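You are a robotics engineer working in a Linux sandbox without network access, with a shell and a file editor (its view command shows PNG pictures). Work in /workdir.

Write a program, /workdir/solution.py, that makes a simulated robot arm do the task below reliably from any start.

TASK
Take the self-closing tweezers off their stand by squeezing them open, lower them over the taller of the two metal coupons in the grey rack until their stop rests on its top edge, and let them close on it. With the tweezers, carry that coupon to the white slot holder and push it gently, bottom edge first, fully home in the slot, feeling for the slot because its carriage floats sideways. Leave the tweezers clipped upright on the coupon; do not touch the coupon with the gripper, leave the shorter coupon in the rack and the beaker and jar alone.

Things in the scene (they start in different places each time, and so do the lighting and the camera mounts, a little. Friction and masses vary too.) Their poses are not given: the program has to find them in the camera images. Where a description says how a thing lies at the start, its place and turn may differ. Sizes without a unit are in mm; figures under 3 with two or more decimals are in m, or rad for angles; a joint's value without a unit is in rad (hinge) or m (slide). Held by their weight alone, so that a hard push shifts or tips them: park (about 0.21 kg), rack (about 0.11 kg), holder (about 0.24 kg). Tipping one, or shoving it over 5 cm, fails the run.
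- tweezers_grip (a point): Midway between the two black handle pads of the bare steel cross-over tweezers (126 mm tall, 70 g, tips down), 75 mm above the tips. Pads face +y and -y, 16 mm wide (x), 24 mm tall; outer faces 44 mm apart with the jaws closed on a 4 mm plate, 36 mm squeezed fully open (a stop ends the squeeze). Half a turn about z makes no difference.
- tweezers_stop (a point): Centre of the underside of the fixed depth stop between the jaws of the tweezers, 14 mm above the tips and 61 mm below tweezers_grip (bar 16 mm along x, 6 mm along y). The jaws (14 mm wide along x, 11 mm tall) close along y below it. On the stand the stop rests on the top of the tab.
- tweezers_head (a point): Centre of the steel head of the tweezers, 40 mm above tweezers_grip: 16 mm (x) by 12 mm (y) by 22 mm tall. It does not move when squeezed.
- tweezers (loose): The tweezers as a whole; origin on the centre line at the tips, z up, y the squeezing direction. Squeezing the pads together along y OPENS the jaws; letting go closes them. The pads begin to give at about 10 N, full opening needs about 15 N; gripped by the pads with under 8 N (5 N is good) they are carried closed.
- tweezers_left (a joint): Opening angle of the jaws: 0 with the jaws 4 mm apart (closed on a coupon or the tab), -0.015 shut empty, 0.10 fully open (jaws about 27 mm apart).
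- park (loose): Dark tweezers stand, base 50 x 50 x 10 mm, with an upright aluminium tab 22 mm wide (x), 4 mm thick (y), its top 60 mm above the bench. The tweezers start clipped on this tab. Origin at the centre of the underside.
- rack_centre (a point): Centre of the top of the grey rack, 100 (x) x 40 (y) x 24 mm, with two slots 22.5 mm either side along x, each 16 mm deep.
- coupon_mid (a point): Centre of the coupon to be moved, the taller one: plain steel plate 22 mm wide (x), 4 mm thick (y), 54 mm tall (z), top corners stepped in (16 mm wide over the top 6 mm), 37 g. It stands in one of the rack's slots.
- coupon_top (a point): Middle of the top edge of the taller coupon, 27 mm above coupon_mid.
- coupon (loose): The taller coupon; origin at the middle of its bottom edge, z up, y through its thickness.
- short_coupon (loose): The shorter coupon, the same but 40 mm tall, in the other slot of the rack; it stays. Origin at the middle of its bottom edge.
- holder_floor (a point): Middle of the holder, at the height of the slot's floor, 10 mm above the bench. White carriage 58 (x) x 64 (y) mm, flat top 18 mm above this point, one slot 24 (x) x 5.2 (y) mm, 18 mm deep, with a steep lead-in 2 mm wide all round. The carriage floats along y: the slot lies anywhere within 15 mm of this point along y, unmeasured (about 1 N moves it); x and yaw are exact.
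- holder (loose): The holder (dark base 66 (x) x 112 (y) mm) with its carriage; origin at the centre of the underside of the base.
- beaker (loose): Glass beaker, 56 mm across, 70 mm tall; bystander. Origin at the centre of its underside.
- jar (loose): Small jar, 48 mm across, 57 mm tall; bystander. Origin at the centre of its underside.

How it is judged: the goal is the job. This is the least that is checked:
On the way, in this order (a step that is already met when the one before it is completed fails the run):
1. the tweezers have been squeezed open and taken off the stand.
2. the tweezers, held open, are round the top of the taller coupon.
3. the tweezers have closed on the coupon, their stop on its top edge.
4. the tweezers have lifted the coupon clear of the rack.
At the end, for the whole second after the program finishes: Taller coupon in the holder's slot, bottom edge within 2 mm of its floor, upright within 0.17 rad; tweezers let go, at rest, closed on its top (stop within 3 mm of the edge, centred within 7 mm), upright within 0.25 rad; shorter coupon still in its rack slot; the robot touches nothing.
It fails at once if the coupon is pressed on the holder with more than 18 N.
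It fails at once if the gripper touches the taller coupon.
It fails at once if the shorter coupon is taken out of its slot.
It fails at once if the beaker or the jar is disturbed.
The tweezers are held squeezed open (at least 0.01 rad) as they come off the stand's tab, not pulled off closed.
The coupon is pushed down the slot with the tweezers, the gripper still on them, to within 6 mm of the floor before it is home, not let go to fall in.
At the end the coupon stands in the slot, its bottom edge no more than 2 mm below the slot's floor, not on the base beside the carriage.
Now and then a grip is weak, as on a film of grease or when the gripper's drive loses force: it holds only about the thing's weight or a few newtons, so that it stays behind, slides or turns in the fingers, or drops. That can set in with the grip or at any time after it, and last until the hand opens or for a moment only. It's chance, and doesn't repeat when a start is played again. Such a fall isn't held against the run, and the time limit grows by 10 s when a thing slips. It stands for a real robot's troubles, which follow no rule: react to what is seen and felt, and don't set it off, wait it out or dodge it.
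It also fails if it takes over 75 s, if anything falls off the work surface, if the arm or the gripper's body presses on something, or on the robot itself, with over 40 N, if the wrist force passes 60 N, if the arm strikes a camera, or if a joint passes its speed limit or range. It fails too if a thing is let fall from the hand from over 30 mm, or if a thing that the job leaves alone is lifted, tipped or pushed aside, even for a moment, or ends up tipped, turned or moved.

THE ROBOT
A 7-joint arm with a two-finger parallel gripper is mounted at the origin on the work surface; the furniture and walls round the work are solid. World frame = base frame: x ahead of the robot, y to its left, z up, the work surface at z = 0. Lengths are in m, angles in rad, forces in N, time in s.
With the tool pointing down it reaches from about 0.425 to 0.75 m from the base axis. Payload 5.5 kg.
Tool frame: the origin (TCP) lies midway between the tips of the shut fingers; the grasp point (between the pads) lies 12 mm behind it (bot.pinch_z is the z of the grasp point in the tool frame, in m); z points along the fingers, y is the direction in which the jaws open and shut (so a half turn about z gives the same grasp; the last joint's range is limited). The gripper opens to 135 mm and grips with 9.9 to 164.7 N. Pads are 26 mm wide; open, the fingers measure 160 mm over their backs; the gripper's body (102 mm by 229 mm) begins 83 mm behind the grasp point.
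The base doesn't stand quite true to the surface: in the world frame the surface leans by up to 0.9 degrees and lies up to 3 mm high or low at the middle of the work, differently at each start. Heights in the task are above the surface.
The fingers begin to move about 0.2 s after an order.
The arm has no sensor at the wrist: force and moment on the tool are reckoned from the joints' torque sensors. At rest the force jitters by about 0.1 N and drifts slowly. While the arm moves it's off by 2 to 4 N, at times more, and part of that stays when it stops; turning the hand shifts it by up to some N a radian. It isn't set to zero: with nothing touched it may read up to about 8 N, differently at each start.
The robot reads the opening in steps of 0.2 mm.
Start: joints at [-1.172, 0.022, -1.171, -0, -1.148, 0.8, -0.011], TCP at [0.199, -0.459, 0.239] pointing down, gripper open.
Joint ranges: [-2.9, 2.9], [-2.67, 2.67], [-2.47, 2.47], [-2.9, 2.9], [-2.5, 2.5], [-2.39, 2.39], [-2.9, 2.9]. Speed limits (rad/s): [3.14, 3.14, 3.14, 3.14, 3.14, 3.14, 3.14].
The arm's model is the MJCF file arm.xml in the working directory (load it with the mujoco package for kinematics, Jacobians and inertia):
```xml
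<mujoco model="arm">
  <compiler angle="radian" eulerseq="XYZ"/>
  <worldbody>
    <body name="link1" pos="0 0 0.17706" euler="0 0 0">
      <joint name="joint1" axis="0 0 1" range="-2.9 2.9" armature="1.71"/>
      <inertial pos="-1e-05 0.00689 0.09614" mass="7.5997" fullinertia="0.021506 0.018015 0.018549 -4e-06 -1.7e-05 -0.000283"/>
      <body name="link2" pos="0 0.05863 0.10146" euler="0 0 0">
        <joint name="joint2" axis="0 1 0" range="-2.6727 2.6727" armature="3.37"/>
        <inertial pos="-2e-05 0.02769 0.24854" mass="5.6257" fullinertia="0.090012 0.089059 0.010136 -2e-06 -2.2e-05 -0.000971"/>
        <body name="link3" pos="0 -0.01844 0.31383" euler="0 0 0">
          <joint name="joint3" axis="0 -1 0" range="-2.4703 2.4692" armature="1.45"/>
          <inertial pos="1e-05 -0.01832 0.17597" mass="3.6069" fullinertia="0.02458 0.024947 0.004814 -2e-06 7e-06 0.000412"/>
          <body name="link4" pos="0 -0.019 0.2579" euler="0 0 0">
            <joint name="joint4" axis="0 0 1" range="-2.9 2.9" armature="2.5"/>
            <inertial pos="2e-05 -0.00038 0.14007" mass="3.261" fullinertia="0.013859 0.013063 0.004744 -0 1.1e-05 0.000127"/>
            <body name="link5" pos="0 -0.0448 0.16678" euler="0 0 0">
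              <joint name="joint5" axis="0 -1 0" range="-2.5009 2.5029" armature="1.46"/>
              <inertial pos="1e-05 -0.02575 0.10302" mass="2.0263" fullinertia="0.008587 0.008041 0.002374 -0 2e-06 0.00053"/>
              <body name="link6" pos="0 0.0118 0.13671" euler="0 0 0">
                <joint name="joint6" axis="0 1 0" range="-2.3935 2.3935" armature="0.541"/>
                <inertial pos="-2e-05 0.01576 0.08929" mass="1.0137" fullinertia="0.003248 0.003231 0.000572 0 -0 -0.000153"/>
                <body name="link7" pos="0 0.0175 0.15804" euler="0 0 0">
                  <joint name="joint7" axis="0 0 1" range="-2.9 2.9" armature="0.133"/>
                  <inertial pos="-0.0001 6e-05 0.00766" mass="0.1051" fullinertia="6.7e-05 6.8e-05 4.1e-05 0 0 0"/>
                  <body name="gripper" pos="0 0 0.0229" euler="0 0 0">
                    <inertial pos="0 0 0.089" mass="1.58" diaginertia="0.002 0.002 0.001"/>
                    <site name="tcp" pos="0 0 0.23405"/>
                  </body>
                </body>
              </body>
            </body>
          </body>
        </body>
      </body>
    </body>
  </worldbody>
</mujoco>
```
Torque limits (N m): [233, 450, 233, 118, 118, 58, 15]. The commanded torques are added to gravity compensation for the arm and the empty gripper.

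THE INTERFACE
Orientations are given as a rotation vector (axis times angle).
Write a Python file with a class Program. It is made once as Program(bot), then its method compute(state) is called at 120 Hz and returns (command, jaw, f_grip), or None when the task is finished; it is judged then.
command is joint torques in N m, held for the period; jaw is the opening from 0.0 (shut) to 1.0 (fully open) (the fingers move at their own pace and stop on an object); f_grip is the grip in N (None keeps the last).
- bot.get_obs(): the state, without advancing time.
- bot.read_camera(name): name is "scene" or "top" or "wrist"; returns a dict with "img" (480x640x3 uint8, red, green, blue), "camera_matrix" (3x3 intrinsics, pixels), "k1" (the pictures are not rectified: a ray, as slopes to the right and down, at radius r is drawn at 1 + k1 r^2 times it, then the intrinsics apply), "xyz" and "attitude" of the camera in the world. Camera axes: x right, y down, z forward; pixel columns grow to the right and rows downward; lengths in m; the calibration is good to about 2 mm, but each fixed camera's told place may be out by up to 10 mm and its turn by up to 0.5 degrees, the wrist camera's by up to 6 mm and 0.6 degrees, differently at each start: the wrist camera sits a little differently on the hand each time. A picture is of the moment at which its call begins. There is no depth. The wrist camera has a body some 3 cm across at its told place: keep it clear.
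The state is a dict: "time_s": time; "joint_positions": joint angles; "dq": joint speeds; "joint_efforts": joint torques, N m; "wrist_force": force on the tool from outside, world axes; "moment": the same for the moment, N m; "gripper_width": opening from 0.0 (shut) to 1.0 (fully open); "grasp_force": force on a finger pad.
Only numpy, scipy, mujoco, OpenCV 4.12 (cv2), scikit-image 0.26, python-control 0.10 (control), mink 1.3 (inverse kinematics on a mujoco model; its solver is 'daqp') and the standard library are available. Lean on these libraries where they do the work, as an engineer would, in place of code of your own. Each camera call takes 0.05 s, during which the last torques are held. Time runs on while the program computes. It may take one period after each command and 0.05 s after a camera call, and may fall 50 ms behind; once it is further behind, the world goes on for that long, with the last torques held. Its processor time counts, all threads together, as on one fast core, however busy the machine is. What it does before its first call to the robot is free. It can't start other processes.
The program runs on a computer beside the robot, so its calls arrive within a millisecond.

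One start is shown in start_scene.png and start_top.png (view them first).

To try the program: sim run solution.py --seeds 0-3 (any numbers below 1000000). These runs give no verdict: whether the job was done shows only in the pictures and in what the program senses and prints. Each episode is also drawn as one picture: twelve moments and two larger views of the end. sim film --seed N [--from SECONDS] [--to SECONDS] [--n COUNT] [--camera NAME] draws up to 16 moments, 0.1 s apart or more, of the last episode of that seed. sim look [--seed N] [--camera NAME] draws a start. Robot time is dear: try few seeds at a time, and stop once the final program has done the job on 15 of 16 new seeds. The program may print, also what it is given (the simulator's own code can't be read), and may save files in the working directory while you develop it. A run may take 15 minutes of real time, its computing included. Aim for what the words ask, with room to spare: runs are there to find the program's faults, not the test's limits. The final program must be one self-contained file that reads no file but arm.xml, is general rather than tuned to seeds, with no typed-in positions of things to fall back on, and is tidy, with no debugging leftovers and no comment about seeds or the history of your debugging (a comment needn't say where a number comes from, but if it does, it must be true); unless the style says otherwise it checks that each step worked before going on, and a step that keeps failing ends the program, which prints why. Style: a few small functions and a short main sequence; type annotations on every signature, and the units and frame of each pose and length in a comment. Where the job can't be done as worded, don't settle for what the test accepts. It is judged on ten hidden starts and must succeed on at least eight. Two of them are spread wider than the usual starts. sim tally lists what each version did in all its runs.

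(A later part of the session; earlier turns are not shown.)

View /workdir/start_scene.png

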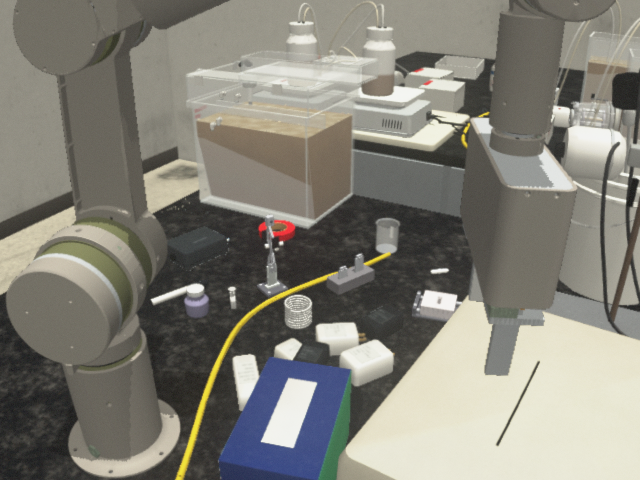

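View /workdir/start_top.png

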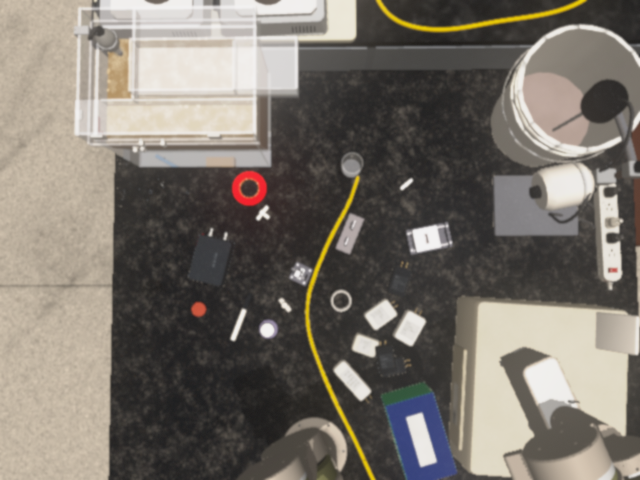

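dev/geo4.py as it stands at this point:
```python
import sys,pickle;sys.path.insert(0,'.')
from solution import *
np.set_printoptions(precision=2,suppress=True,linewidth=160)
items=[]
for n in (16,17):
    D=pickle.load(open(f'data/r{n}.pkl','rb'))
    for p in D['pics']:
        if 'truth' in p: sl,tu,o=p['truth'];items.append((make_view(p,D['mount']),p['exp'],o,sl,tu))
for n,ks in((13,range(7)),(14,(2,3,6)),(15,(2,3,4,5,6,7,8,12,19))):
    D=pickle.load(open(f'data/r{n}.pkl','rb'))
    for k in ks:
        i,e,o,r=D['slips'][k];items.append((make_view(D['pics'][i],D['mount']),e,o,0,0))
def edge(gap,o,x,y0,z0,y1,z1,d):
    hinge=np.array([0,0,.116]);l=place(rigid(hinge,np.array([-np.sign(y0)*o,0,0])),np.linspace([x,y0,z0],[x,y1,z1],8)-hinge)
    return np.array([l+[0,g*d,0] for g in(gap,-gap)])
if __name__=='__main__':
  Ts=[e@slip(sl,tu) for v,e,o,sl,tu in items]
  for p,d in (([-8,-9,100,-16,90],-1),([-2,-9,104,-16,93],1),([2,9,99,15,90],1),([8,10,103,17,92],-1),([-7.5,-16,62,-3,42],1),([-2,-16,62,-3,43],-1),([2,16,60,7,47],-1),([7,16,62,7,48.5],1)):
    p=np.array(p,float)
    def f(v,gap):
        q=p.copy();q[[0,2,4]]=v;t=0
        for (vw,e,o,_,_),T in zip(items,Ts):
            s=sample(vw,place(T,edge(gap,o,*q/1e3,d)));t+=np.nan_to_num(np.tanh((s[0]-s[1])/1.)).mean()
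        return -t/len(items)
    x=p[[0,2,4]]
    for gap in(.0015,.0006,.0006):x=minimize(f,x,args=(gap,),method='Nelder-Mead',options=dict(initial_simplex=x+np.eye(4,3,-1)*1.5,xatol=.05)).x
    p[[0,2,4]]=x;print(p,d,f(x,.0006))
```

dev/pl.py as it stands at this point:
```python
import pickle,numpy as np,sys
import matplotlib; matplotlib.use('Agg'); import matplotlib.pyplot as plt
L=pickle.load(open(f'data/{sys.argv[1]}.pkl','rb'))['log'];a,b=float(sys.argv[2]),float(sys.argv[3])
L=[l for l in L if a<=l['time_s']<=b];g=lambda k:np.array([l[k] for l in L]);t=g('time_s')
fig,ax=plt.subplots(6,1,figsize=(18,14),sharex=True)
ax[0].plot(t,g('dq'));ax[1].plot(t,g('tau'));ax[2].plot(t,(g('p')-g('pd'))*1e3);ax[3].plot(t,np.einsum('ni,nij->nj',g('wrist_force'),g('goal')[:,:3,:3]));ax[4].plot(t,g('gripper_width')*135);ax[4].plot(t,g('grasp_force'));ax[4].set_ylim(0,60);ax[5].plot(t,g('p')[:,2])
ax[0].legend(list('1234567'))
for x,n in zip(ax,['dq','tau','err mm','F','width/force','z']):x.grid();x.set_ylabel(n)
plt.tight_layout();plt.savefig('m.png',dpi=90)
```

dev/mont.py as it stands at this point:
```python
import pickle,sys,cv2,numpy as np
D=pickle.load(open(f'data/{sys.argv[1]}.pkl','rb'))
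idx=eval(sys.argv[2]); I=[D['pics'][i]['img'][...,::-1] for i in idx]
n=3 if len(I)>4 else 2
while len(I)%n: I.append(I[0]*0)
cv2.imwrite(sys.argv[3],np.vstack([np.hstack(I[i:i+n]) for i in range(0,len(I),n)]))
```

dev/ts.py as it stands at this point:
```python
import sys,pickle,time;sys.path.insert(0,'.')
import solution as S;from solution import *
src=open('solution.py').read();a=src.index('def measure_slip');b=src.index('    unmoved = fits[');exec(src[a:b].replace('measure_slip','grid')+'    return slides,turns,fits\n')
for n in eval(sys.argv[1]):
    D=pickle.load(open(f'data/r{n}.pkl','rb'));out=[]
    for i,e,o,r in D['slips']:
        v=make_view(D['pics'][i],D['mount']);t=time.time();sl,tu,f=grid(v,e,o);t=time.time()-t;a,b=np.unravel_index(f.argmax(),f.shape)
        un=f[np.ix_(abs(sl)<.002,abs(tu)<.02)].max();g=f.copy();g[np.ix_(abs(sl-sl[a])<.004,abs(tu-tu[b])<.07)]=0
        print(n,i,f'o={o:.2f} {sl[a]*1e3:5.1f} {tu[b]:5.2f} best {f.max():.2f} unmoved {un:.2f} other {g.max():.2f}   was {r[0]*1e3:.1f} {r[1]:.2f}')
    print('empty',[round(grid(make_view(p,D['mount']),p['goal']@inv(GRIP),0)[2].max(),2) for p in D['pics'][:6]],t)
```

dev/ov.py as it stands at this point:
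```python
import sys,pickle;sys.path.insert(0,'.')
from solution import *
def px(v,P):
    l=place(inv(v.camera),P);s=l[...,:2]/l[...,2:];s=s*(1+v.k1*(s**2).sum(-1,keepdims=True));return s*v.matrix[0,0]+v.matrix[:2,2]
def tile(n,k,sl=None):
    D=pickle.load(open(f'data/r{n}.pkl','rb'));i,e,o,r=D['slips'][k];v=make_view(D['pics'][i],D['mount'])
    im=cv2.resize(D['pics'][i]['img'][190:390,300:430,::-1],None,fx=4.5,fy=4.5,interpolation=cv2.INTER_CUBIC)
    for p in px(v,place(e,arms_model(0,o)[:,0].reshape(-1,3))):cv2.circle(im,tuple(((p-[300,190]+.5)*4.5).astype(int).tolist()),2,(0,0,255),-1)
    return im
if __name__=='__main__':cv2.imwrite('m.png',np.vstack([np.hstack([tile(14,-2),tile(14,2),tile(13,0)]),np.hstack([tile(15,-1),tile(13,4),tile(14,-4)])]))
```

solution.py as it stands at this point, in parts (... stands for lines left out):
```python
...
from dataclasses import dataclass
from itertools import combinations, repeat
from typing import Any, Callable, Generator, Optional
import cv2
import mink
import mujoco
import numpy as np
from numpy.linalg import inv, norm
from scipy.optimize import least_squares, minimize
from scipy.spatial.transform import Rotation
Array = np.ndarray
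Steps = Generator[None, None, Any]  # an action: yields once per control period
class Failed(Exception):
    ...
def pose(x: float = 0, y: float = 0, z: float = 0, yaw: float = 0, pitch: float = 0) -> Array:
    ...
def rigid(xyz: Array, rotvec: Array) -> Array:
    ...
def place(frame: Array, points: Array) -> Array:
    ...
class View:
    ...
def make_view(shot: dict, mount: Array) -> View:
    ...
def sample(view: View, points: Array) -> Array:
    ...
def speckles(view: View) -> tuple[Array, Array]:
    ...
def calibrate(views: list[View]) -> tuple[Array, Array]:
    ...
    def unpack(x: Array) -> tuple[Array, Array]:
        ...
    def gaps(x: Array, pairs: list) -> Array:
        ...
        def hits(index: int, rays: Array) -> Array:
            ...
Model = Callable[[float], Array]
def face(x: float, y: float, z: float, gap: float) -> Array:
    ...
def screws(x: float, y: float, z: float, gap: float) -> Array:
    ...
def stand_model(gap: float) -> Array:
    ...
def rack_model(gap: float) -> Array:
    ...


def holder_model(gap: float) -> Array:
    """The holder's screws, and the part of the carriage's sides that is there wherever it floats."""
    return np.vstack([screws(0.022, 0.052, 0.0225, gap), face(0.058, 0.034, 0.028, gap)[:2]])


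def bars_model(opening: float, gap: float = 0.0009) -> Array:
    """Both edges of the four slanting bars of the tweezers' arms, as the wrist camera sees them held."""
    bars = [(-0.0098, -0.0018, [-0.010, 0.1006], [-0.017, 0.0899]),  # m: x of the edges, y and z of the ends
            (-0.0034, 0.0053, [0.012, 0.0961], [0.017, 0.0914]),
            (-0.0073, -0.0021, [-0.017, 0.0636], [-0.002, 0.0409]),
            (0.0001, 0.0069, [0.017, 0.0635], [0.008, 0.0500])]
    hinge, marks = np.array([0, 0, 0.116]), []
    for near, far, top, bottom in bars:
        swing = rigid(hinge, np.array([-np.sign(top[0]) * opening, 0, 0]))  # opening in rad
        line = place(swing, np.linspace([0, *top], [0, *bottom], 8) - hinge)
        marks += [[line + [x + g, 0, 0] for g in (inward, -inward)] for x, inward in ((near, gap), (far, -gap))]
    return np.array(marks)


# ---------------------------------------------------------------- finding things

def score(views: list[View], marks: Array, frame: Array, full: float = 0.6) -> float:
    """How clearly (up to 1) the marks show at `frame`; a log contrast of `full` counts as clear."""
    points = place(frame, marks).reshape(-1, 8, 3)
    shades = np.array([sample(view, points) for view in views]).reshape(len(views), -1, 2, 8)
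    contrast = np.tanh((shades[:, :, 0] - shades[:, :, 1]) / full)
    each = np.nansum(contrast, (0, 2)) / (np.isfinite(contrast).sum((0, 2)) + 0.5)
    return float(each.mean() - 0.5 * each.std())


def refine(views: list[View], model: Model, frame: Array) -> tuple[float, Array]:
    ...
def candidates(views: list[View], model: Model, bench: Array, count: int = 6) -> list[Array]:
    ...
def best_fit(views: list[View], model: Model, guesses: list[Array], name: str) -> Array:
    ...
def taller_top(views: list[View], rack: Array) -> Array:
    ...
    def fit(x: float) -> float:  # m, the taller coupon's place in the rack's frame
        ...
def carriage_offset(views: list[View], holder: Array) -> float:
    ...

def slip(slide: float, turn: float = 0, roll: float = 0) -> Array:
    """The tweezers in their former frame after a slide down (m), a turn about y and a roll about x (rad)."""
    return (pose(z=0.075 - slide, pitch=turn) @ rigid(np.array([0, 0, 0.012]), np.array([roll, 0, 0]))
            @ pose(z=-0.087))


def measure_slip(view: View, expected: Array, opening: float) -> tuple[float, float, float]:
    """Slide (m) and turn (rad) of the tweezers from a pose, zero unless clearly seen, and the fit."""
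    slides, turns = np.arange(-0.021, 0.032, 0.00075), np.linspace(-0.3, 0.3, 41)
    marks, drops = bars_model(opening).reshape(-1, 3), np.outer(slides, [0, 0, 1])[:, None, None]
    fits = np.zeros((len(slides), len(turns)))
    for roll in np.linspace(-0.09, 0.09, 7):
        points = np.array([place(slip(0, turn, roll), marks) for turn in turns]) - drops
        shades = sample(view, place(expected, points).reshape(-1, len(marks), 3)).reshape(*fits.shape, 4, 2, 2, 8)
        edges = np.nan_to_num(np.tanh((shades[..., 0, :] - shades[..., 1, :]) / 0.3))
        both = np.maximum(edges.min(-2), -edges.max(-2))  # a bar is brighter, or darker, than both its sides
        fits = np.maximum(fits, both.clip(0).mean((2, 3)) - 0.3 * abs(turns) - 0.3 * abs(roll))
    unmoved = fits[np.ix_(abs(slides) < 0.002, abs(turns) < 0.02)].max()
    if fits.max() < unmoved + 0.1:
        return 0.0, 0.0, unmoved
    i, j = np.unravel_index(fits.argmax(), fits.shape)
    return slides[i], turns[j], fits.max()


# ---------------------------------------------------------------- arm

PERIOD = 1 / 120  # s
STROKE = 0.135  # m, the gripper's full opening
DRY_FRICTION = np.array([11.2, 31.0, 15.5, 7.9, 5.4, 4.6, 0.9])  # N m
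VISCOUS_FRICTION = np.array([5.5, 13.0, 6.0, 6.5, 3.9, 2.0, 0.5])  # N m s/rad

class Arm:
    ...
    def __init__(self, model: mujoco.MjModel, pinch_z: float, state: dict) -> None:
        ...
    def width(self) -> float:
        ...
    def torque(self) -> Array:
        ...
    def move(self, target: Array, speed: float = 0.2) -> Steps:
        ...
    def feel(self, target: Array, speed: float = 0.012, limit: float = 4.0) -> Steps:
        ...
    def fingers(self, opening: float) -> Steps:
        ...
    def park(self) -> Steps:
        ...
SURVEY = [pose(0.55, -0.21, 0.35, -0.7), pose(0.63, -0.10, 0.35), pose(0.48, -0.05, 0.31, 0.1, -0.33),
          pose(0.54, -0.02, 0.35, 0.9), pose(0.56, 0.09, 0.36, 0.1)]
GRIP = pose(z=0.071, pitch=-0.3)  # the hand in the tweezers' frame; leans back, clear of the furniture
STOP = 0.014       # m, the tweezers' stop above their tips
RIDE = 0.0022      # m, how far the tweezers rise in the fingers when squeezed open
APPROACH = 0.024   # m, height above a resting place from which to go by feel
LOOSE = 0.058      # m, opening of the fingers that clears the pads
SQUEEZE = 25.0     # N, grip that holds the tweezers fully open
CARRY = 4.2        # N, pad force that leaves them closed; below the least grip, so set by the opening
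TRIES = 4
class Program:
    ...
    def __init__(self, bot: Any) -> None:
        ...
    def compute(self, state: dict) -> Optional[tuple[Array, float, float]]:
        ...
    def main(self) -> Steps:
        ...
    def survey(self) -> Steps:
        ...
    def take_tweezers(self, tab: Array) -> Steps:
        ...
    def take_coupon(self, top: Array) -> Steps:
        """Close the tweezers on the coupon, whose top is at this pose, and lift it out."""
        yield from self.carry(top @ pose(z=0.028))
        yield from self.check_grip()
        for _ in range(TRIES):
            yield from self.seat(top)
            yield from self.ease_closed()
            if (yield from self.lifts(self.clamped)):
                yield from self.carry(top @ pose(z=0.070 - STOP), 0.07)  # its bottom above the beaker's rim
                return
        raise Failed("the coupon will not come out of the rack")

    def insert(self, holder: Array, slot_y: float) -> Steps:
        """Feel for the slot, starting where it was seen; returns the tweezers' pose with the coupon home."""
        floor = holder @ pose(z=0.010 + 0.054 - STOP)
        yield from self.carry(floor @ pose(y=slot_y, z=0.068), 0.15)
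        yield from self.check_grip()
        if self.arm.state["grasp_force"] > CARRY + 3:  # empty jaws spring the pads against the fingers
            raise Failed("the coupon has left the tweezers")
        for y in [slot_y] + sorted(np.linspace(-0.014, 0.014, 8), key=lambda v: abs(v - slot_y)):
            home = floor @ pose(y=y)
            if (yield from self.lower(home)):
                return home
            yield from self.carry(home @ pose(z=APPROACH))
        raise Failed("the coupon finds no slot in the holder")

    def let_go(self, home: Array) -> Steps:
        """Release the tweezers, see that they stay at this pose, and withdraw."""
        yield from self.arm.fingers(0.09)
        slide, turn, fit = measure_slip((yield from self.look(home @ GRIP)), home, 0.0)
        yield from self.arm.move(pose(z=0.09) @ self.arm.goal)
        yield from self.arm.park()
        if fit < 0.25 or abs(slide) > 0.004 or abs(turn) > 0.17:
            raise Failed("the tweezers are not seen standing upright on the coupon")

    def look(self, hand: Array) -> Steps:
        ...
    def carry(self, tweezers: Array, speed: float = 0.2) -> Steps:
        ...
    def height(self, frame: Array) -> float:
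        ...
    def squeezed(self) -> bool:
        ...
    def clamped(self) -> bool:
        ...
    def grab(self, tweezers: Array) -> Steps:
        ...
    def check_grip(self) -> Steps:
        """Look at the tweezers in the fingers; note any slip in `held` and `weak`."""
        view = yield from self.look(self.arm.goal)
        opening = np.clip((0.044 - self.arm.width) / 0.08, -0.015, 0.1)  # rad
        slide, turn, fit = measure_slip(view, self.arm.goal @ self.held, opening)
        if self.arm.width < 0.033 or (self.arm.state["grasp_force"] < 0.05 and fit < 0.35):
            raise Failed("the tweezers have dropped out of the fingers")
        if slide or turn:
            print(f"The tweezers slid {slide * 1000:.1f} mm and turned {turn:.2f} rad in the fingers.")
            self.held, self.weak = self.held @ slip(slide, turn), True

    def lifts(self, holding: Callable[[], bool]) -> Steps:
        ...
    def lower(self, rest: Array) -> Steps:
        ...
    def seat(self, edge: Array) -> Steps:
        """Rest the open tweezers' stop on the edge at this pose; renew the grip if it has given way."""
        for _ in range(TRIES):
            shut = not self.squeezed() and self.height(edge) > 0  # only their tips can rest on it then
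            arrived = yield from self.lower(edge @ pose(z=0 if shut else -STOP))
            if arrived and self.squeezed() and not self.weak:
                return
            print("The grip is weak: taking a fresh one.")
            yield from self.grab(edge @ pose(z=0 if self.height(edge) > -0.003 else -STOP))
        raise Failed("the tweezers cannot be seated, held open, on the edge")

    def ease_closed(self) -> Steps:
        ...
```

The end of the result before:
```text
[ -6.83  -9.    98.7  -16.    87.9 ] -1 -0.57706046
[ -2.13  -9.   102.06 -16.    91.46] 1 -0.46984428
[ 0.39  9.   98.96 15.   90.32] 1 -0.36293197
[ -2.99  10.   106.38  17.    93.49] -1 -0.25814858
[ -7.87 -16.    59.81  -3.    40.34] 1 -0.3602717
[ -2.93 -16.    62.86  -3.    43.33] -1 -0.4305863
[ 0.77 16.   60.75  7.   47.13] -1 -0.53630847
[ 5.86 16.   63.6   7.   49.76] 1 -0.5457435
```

```bash
cd /workdir; cat > dev/ev.py <<'E'
import sys;sys.path.insert(0,'dev')
from geo4 import *
from multiprocessing import Pool
E=[([-6.8,-9,98.7,-16,87.9],-1),([-2.1,-9,102.1,-16,91.5],1),([.4,9,99,15,90.3],1),([-3,10,106.4,17,93.5],-1),([-7.9,-16,59.8,-3,40.3],1),([-2.9,-16,62.9,-3,43.3],-1),([.8,16,60.8,7,47.1],-1),([5.9,16,63.6,7,49.8],1)]
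slides,turns,rolls=np.arange(-0.021,0.032,0.00075),np.linspace(-.3,.3,41),np.linspace(-.09,.09,7)
def one(a):
    k,gap=a;v,e,o,sl,tu=items[k]
    M=np.array([edge(gap,o,*np.array(p)/1e3,d) for p,d in E]).reshape(-1,3);drops=np.outer(slides,[0,0,1])[:,None,None];C=[]
    for r in rolls:
        pts=np.array([place(slip(0,t,r),M) for t in turns])-drops
        s=sample(v,place(e,pts).reshape(-1,len(M),3)).reshape(len(slides),len(turns),4,2,2,8);C.append(np.nan_to_num(s[...,0,:]-s[...,1,:]))
    C=np.array(C);out={}
    for full in(.3,.6):
        c=np.tanh(C/full)
        V={'edge':np.maximum(c,-.6*c).mean((3,4,5)),'signed':np.maximum(c,0).mean((3,4,5)),'pair':np.maximum(c.min(-2),-c.max(-2)).clip(0).mean((3,4)),'pair+':c.min(-2).clip(0).mean((3,4)),'sum':abs(c.mean(-2)).mean((3,4))}
        m=c.mean(-1);V['edgemean']=np.maximum(m,-.6*m).mean((3,4));V['mix']=(V['edgemean']+V['pair'])/2
        for n,f in V.items():
            f=(f-.3*abs(rolls)[:,None,None]).max(0)-.1*abs(turns);i,j=np.unravel_index(f.argmax(),f.shape)
            ok=np.ix_(abs(slides-sl)<.003,abs(turns-tu)<.05);g=f.copy();g[ok]=0
            out[n,full]=(slides[i]-sl,turns[j]-tu,f[ok].max(),g.max())
    return out
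for gap in(.0006,.001):
    with Pool(4) as P:R=P.map(one,[(k,gap) for k in range(len(items))])
    for key in R[0]:
        r=np.array([x[key] for x in R]);bad=r[:,2]<r[:,3];m=r[:,2]-r[:,3]
        print(gap,key,'bad',bad.sum(),'/',len(r),'rms',(r[~bad,0].std()*1e3).round(2),r[~bad,1].std().round(3),'margin min/10%/med',np.percentile(m,[0,10,50]),'fit',np.percentile(r[:,2],[0,50]))
E
OMP_NUM_THREADS=1 python dev/ev.py
```

```text
0.0006 ('edge', 0.3) bad 11 / 91 rms 0.47 0.015 margin min/10%/med [-0.11 -0.01  0.12] fit [0.31 0.73]
0.0006 ('signed', 0.3) bad 10 / 91 rms 0.56 0.015 margin min/10%/med [-0.06 -0.01  0.13] fit [0.26 0.7 ]
0.0006 ('pair', 0.3) bad 11 / 91 rms 0.51 0.015 margin min/10%/med [-0.09 -0.    0.09] fit [0.2  0.59]
0.0006 ('pair+', 0.3) bad 9 / 91 rms 0.55 0.015 margin min/10%/med [-0.06  0.    0.11] fit [0.14 0.58]
0.0006 ('sum', 0.3) bad 12 / 91 rms 0.53 0.014 margin min/10%/med [-0.06 -0.02  0.09] fit [0.33 0.69]
0.0006 ('edgemean', 0.3) bad 6 / 91 rms 0.58 0.015 margin min/10%/med [-0.06  0.01  0.13] fit [0.19 0.69]
0.0006 ('mix', 0.3) bad 8 / 91 rms 0.59 0.013 margin min/10%/med [-0.05  0.01  0.11] fit [0.18 0.64]
0.0006 ('edge', 0.6) bad 8 / 91 rms 0.39 0.014 margin min/10%/med [-0.06  0.01  0.13] fit [0.23 0.64]
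0.0006 ('signed', 0.6) bad 7 / 91 rms 0.47 0.014 margin min/10%/med [-0.03  0.01  0.15] fit [0.19 0.63]
0.0006 ('pair', 0.6) bad 7 / 91 rms 0.41 0.015 margin min/10%/med [-0.05  0.01  0.11] fit [0.14 0.5 ]
0.0006 ('pair+', 0.6) bad 7 / 91 rms 0.46 0.015 margin min/10%/med [-0.05  0.    0.11] fit [0.12 0.5 ]
0.0006 ('sum', 0.6) bad 10 / 91 rms 0.42 0.014 margin min/10%/med [-0.05 -0.01  0.11] fit [0.25 0.62]
0.0006 ('edgemean', 0.6) bad 6 / 91 rms 0.51 0.013 margin min/10%/med [-0.05  0.01  0.14] fit [0.14 0.62]
0.0006 ('mix', 0.6) bad 7 / 91 rms 0.47 0.013 margin min/10%/med [-0.04  0.01  0.12] fit [0.13 0.55]
0.001 ('edge', 0.3) bad 19 / 91 rms 0.64 0.018 margin min/10%/med [-0.17 -0.03  0.06] fit [0.34 0.76]
0.001 ('signed', 0.3) bad 14 / 91 rms 0.63 0.017 margin min/10%/med [-0.09 -0.03  0.09] fit [0.28 0.73]
0.001 ('pair', 0.3) bad 11 / 91 rms 0.59 0.018 margin min/10%/med [-0.14 -0.02  0.06] fit [0.24 0.62]
0.001 ('pair+', 0.3) bad 13 / 91 rms 0.65 0.018 margin min/10%/med [-0.06 -0.01  0.07] fit [0.17 0.62]
0.001 ('sum', 0.3) bad 19 / 91 rms 0.67 0.019 margin min/10%/med [-0.13 -0.02  0.06] fit [0.36 0.73]
0.001 ('edgemean', 0.3) bad 13 / 91 rms 0.73 0.019 margin min/10%/med [-0.08 -0.02  0.09] fit [0.21 0.72]
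0.001 ('mix', 0.3) bad 13 / 91 rms 0.64 0.018 margin min/10%/med [-0.08 -0.02  0.09] fit [0.19 0.66]
0.001 ('edge', 0.6) bad 17 / 91 rms 0.54 0.017 margin min/10%/med [-0.1  -0.03  0.09] fit [0.26 0.68]
0.001 ('signed', 0.6) bad 13 / 91 rms 0.6 0.015 margin min/10%/med [-0.07 -0.01  0.1 ] fit [0.23 0.66]
0.001 ('pair', 0.6) bad 9 / 91 rms 0.56 0.017 margin min/10%/med [-0.08  0.    0.08] fit [0.17 0.54]
0.001 ('pair+', 0.6) bad 13 / 91 rms 0.61 0.016 margin min/10%/med [-0.04 -0.01  0.08] fit [0.13 0.53]
0.001 ('sum', 0.6) bad 16 / 91 rms 0.58 0.017 margin min/10%/med [-0.1  -0.02  0.08] fit [0.27 0.66]
0.001 ('edgemean', 0.6) bad 13 / 91 rms 0.65 0.016 margin min/10%/med [-0.06 -0.01  0.1 ] fit [0.16 0.66]
0.001 ('mix', 0.6) bad 12 / 91 rms 0.62 0.016 margin min/10%/med [-0.05 -0.01  0.09] fit [0.16 0.59]
```

```bash
cd /workdir; python - <<'E'
s=open('solution.py').read()
a=s.index('def bars_model');b=s.index('# ---------------------------------------------------------------- finding things')
s=s[:a]+'''# Both edges of the four slanting bars of the closed tweezers' arms, as the wrist camera sees them:
# x, then y and z of each end (mm, tweezers' frame), then the side (along y) on which the bar lies.
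BAR_EDGES = np.array([[-6.8, -9, 98.7, -16, 87.9, -1], [-2.1, -9, 102.1, -16, 91.5, 1],
                      [0.4, 9, 99.0, 15, 90.3, 1], [-3.0, 10, 106.4, 17, 93.5, -1],
                      [-7.9, -16, 59.8, -3, 40.3, 1], [-2.9, -16, 62.9, -3, 43.3, -1],
                      [0.8, 16, 60.8, 7, 47.1, -1], [5.9, 16, 63.6, 7, 49.8, 1]])


def bar_marks(opening: float) -> Array:
    """Marks along BAR_EDGES, with the tweezers opened by an angle (rad)."""
    hinge, marks = np.array([0, 0, 0.116]), []
    for x, y0, z0, y1, z1, side in BAR_EDGES:
        swing = rigid(hinge, np.array([-np.sign(y0) * opening, 0, 0]))
        line = place(swing, np.linspace([x, y0, z0], [x, y1, z1], 8) / 1000 - hinge)
        marks.append([line + [0, gap * side, 0] for gap in (0.0006, -0.0006)])
    return np.array(marks)


'''+s[b:]
a=s.index('def measure_slip');b=s.index('# ---------------------------------------------------------------- arm')
s=s[:a]+'''def measure_slip(view: View, expected: Array, opening: float) -> tuple[float, float, float]:
    """Slide (m) and turn (rad) of the tweezers from a pose, zero unless clearly seen, and the fit."""
    slides, turns = np.arange(-0.018, 0.032, 0.00075), np.linspace(-0.3, 0.3, 41)
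    marks, drops = bar_marks(opening).reshape(-1, 3), np.outer(slides, [0, 0, 1])[:, None, None]
    fits = np.zeros((len(slides), len(turns)))
    for roll in np.linspace(-0.09, 0.09, 7):
        points = np.array([place(expected @ slip(0, turn, roll), marks) for turn in turns])
        shades = sample(view, (points - drops @ expected[:3, :3].T).reshape(-1, len(marks), 3))
        shades = shades.reshape(*fits.shape, -1, 2, 8)
        edges = np.nan_to_num(np.tanh((shades[..., 0, :] - shades[..., 1, :]) / 0.6)).mean(-1)
        edges = np.maximum(edges, -0.6 * edges)  # what lies behind may be the brighter
        fits = np.maximum(fits, edges.mean(-1) - 0.1 * abs(turns) - 0.3 * abs(roll))
    unmoved = fits[np.ix_(abs(slides) < 0.002, abs(turns) < 0.02)].max()
    if fits.max() < max(unmoved + 0.1, CLEAR_FIT):
        return 0.0, 0.0, unmoved
    i, j = np.unravel_index(fits.argmax(), fits.shape)
    return slides[i], turns[j], fits.max()


'''+s[b:]
s=s.replace("def score(","CLEAR_FIT = 0.35  # a fit of the tweezers' bars that clutter alone does not reach\n\n\ndef score(",1)
open('solution.py','w').write(s)
E
cat > dev/ev2.py <<'E'
import sys,time;sys.path.insert(0,'dev')
from geo4 import *
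src=open('solution.py').read();a=src.index('def measure_slip');b=src.index('    unmoved = fits[');exec(src[a:b].replace('measure_slip','grid')+'    return slides,turns,fits\n')
for k,(v,e,o,sl,tu) in enumerate(items):
    r=measure_slip(v,e,o);r0=measure_slip(v,e@slip(sl,tu),o)
    if abs(r[0]-sl)>.0025 or abs(r[1]-tu)>.04 or r0[0] or r0[1]:print(k,f'true {sl*1e3:.1f} {tu:.2f} o={o:.2f} got {r[0]*1e3:.1f} {r[1]:.2f} fit {r[2]:.2f} | if expected there: {r0[0]*1e3:.1f} {r0[1]:.2f} {r0[2]:.2f}')
for n in(13,14,15,16,17):
    D=pickle.load(open(f'data/r{n}.pkl','rb'));t=time.time()
    print('empty',np.array([grid(make_view(p,D['mount']),p['goal']@inv(GRIP),0)[2].max() for p in D['pics'][:6]]),(time.time()-t)/6)
    for i,e,o,r in D['slips']:
        m=measure_slip(make_view(D['pics'][i],D['mount']),e,o)
        if m[0] or m[1] or r[0] or m[2]<.35:print('  ',n,i,np.array(m)*[1e3,1,1],'was',np.array(r)*[1e3,1,1])
E
OMP_NUM_THREADS=1 python dev/ev2.py
```

```text
20 true -5.5 0.19 o=0.00 got 0.0 0.00 fit 0.28 | if expected there: 0.0 0.00 0.33
21 true -5.5 0.19 o=0.10 got 0.0 0.00 fit 0.27 | if expected there: 0.0 0.00 0.27
23 true 6.2 0.18 o=0.09 got 6.0 0.14 fit 0.46 | if expected there: 0.0 0.00 0.46
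26 true -7.8 -0.16 o=0.00 got 0.0 0.00 fit 0.06 | if expected there: 0.0 0.00 0.27
27 true -7.8 -0.16 o=0.10 got 0.0 0.00 fit 0.11 | if expected there: 0.0 0.00 0.13
28 true -6.7 0.09 o=0.00 got 0.0 0.00 fit 0.22 | if expected there: 0.0 0.00 0.30
29 true -6.7 0.09 o=0.10 got 0.0 0.00 fit 0.14 | if expected there: 0.0 0.00 0.23
30 true -4.2 -0.00 o=0.00 got 0.0 0.00 fit 0.15 | if expected there: 0.0 0.00 0.29
31 true -4.2 -0.00 o=0.10 got 0.0 0.00 fit 0.11 | if expected there: 0.0 0.00 0.19
32 true -7.5 -0.10 o=0.00 got 0.0 0.00 fit 0.10 | if expected there: 0.0 0.00 0.31
33 true -7.5 -0.10 o=0.10 got 0.0 0.00 fit 0.11 | if expected there: 0.0 0.00 0.18
54 true -2.5 -0.00 o=0.00 got -0.7 -0.08 fit 0.50 | if expected there: 2.3 -0.08 0.50
55 true -2.5 -0.00 o=0.10 got 0.0 0.00 fit 0.56 | if expected there: 0.0 0.00 0.62
empty [0.21 0.13 0.15 0.11 0.16 0.16] 0.562600572903951
empty [0.13 0.1  0.11 0.15 0.14 0.08] 0.5855957667032877
   14 7 [0.   0.   0.61] was [ 3.6  -0.02  0.51]
   14 8 [-6.    0.    0.64] was [-4.8  -0.02  0.55]
   14 11 [3.  0.  0.7] was [3.6  0.   0.59]
   14 13 [0.   0.   0.54] was [-1.2  -0.34  0.34]
   14 14 [0.   0.   0.23] was [0.   0.   0.29]
empty [0.23 0.14 0.12 0.12 0.15 0.12] 0.59434707959493
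   15 7 [5.25 0.1  0.52] was [4.2  0.11 0.54]
   15 26 [0.   0.   0.47] was [ 7.2  -0.17  0.49]
empty [0.13 0.15 0.13 0.13 0.15 0.16] 0.4079541365305583
   16 26 [0.   0.   0.25] was [0.   0.   0.18]
empty [0.12 0.13 0.14 0.14 0.15 0.09] 0.44932715098063153
```

```bash
cd /workdir; python - <<'E'
s=open('solution.py').read()
s=s.replace('''note any slip in `held` and `weak`."""''','''note any slip in `held` and `weak`. True if seen clearly."""''')
s=s.replace("< 0.05 and fit < 0.35)","< 0.05 and fit < CLEAR_FIT)")
s=s.replace('''            self.held, self.weak = self.held @ slip(slide, turn), True
''','''            self.held, self.weak = self.held @ slip(slide, turn), True
        return fit >= CLEAR_FIT
''')
s=s.replace('''            yield from self.check_grip()
            if self.height(rest) < -0.004:''','''            seen = yield from self.check_grip()  # in a weak grip they slide up instead of being felt
            if seen and self.height(rest) < -0.0045:''')
s=s.replace("pose(z=0 if self.height(edge) > -0.003 else -STOP))","pose(z=0 if shut or self.height(edge) > -0.003 else -STOP))")
open('solution.py','w').write(s)
E
cat > dev/faultC.py <<'E'

# after the coupon is lifted the grip is secretly turned 0.1 rad and slid 8 mm (done while it rests in the rack)
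_Q=Program
class Program(_Q):
    def lifts(s,h):
        if h.__name__=='clamped':
            a=s.arm;o=a.opening;T=a.goal@s.held
            yield from a.fingers(.046);yield from a.move(T@inv(slip(.008,-.1))@GRIP);yield from a.fingers(o);print('INJECT 8 -0.1',a.state['grasp_force'])
            yield from a.move(pose(z=.062)@a.goal,.07);return True
        return (yield from _Q.lifts(s,h))
E
cat solution.py dev/logger.py dev/faultA.py > dev/fa.py; cat solution.py dev/logger.py dev/faultC.py > dev/fc.py; sim run dev/fa.py --seeds 20; sim run dev/fc.py --seeds 24
```

```text
seed 20: ran (44.68 s, 2.5 s of it while the program computed)
  peaks (forces smoothed over 0.04 s; joint_speed as a share of its limit): {'wrist_N': 5.65, 'joint_speed': 0.66}
  printed:
    t=14.2 INJECT nosqueeze
    t=16.0 INJECT lift
    The tweezers slid -6.0 mm and turned 0.00 rad in the fingers.
    t=18.0 lower True -0.0 F 1.2
    The grip is weak: taking a fresh one.
    t=19.9 lower True 0.43 F 24.89
    t=21.1 INJECT transit
    The tweezers slid 3.0 mm and turned 0.00 rad in the fingers.
    t=24.5 lower True -0.42 F 7.53
    The grip is weak: taking a fresh one.
    t=27.5 lower True -0.52 F 24.88
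    t=28.7 INJECT behind
    t=29.4 lower True -0.97 F 6.65
    The grip is weak: taking a fresh one.
    t=31.3 lower True -0.26 F 24.74
    t=39.7 lower False 17.52 F 4.89
    Stopped: the tweezers have dropped out of the fingers.
    saved r18 slipfits [0.61 0.54 0.56 0.55 0.69 0.64 0.54 0.56 0.57 0.5  0.56 0.71 0.58 0.59 0.49 0.07]
seed 20 drawn, picture: /workdir/pics/film_22_20.png
1 run
seed 24: ran (31.52 s, 1.88 s of it while the program computed)
  peaks (forces smoothed over 0.04 s; joint_speed as a share of its limit): {'wrist_N': 4.35, 'joint_speed': 0.66}
  printed:
    t=19.9 lower True 0.08 F 24.91
    INJECT 8 -0.1 3.8808951526880264
    The tweezers slid 8.3 mm and turned -0.09 rad in the fingers.
    t=27.9 lower True -0.22 F 3.94
    Done: the coupon is home, with the tweezers standing on it.
    saved r19 slipfits [0.52 0.45 0.28 0.58 0.49 0.47]
seed 24 drawn, picture: /workdir/pics/film_23_24.png
1 run
```

```bash
cd /workdir; python dev/pl.py r18 27 44; python dev/mont.py r18 "range(-9,0)" m2.png
```

View /workdir/m.png

View /workdir/m2.png

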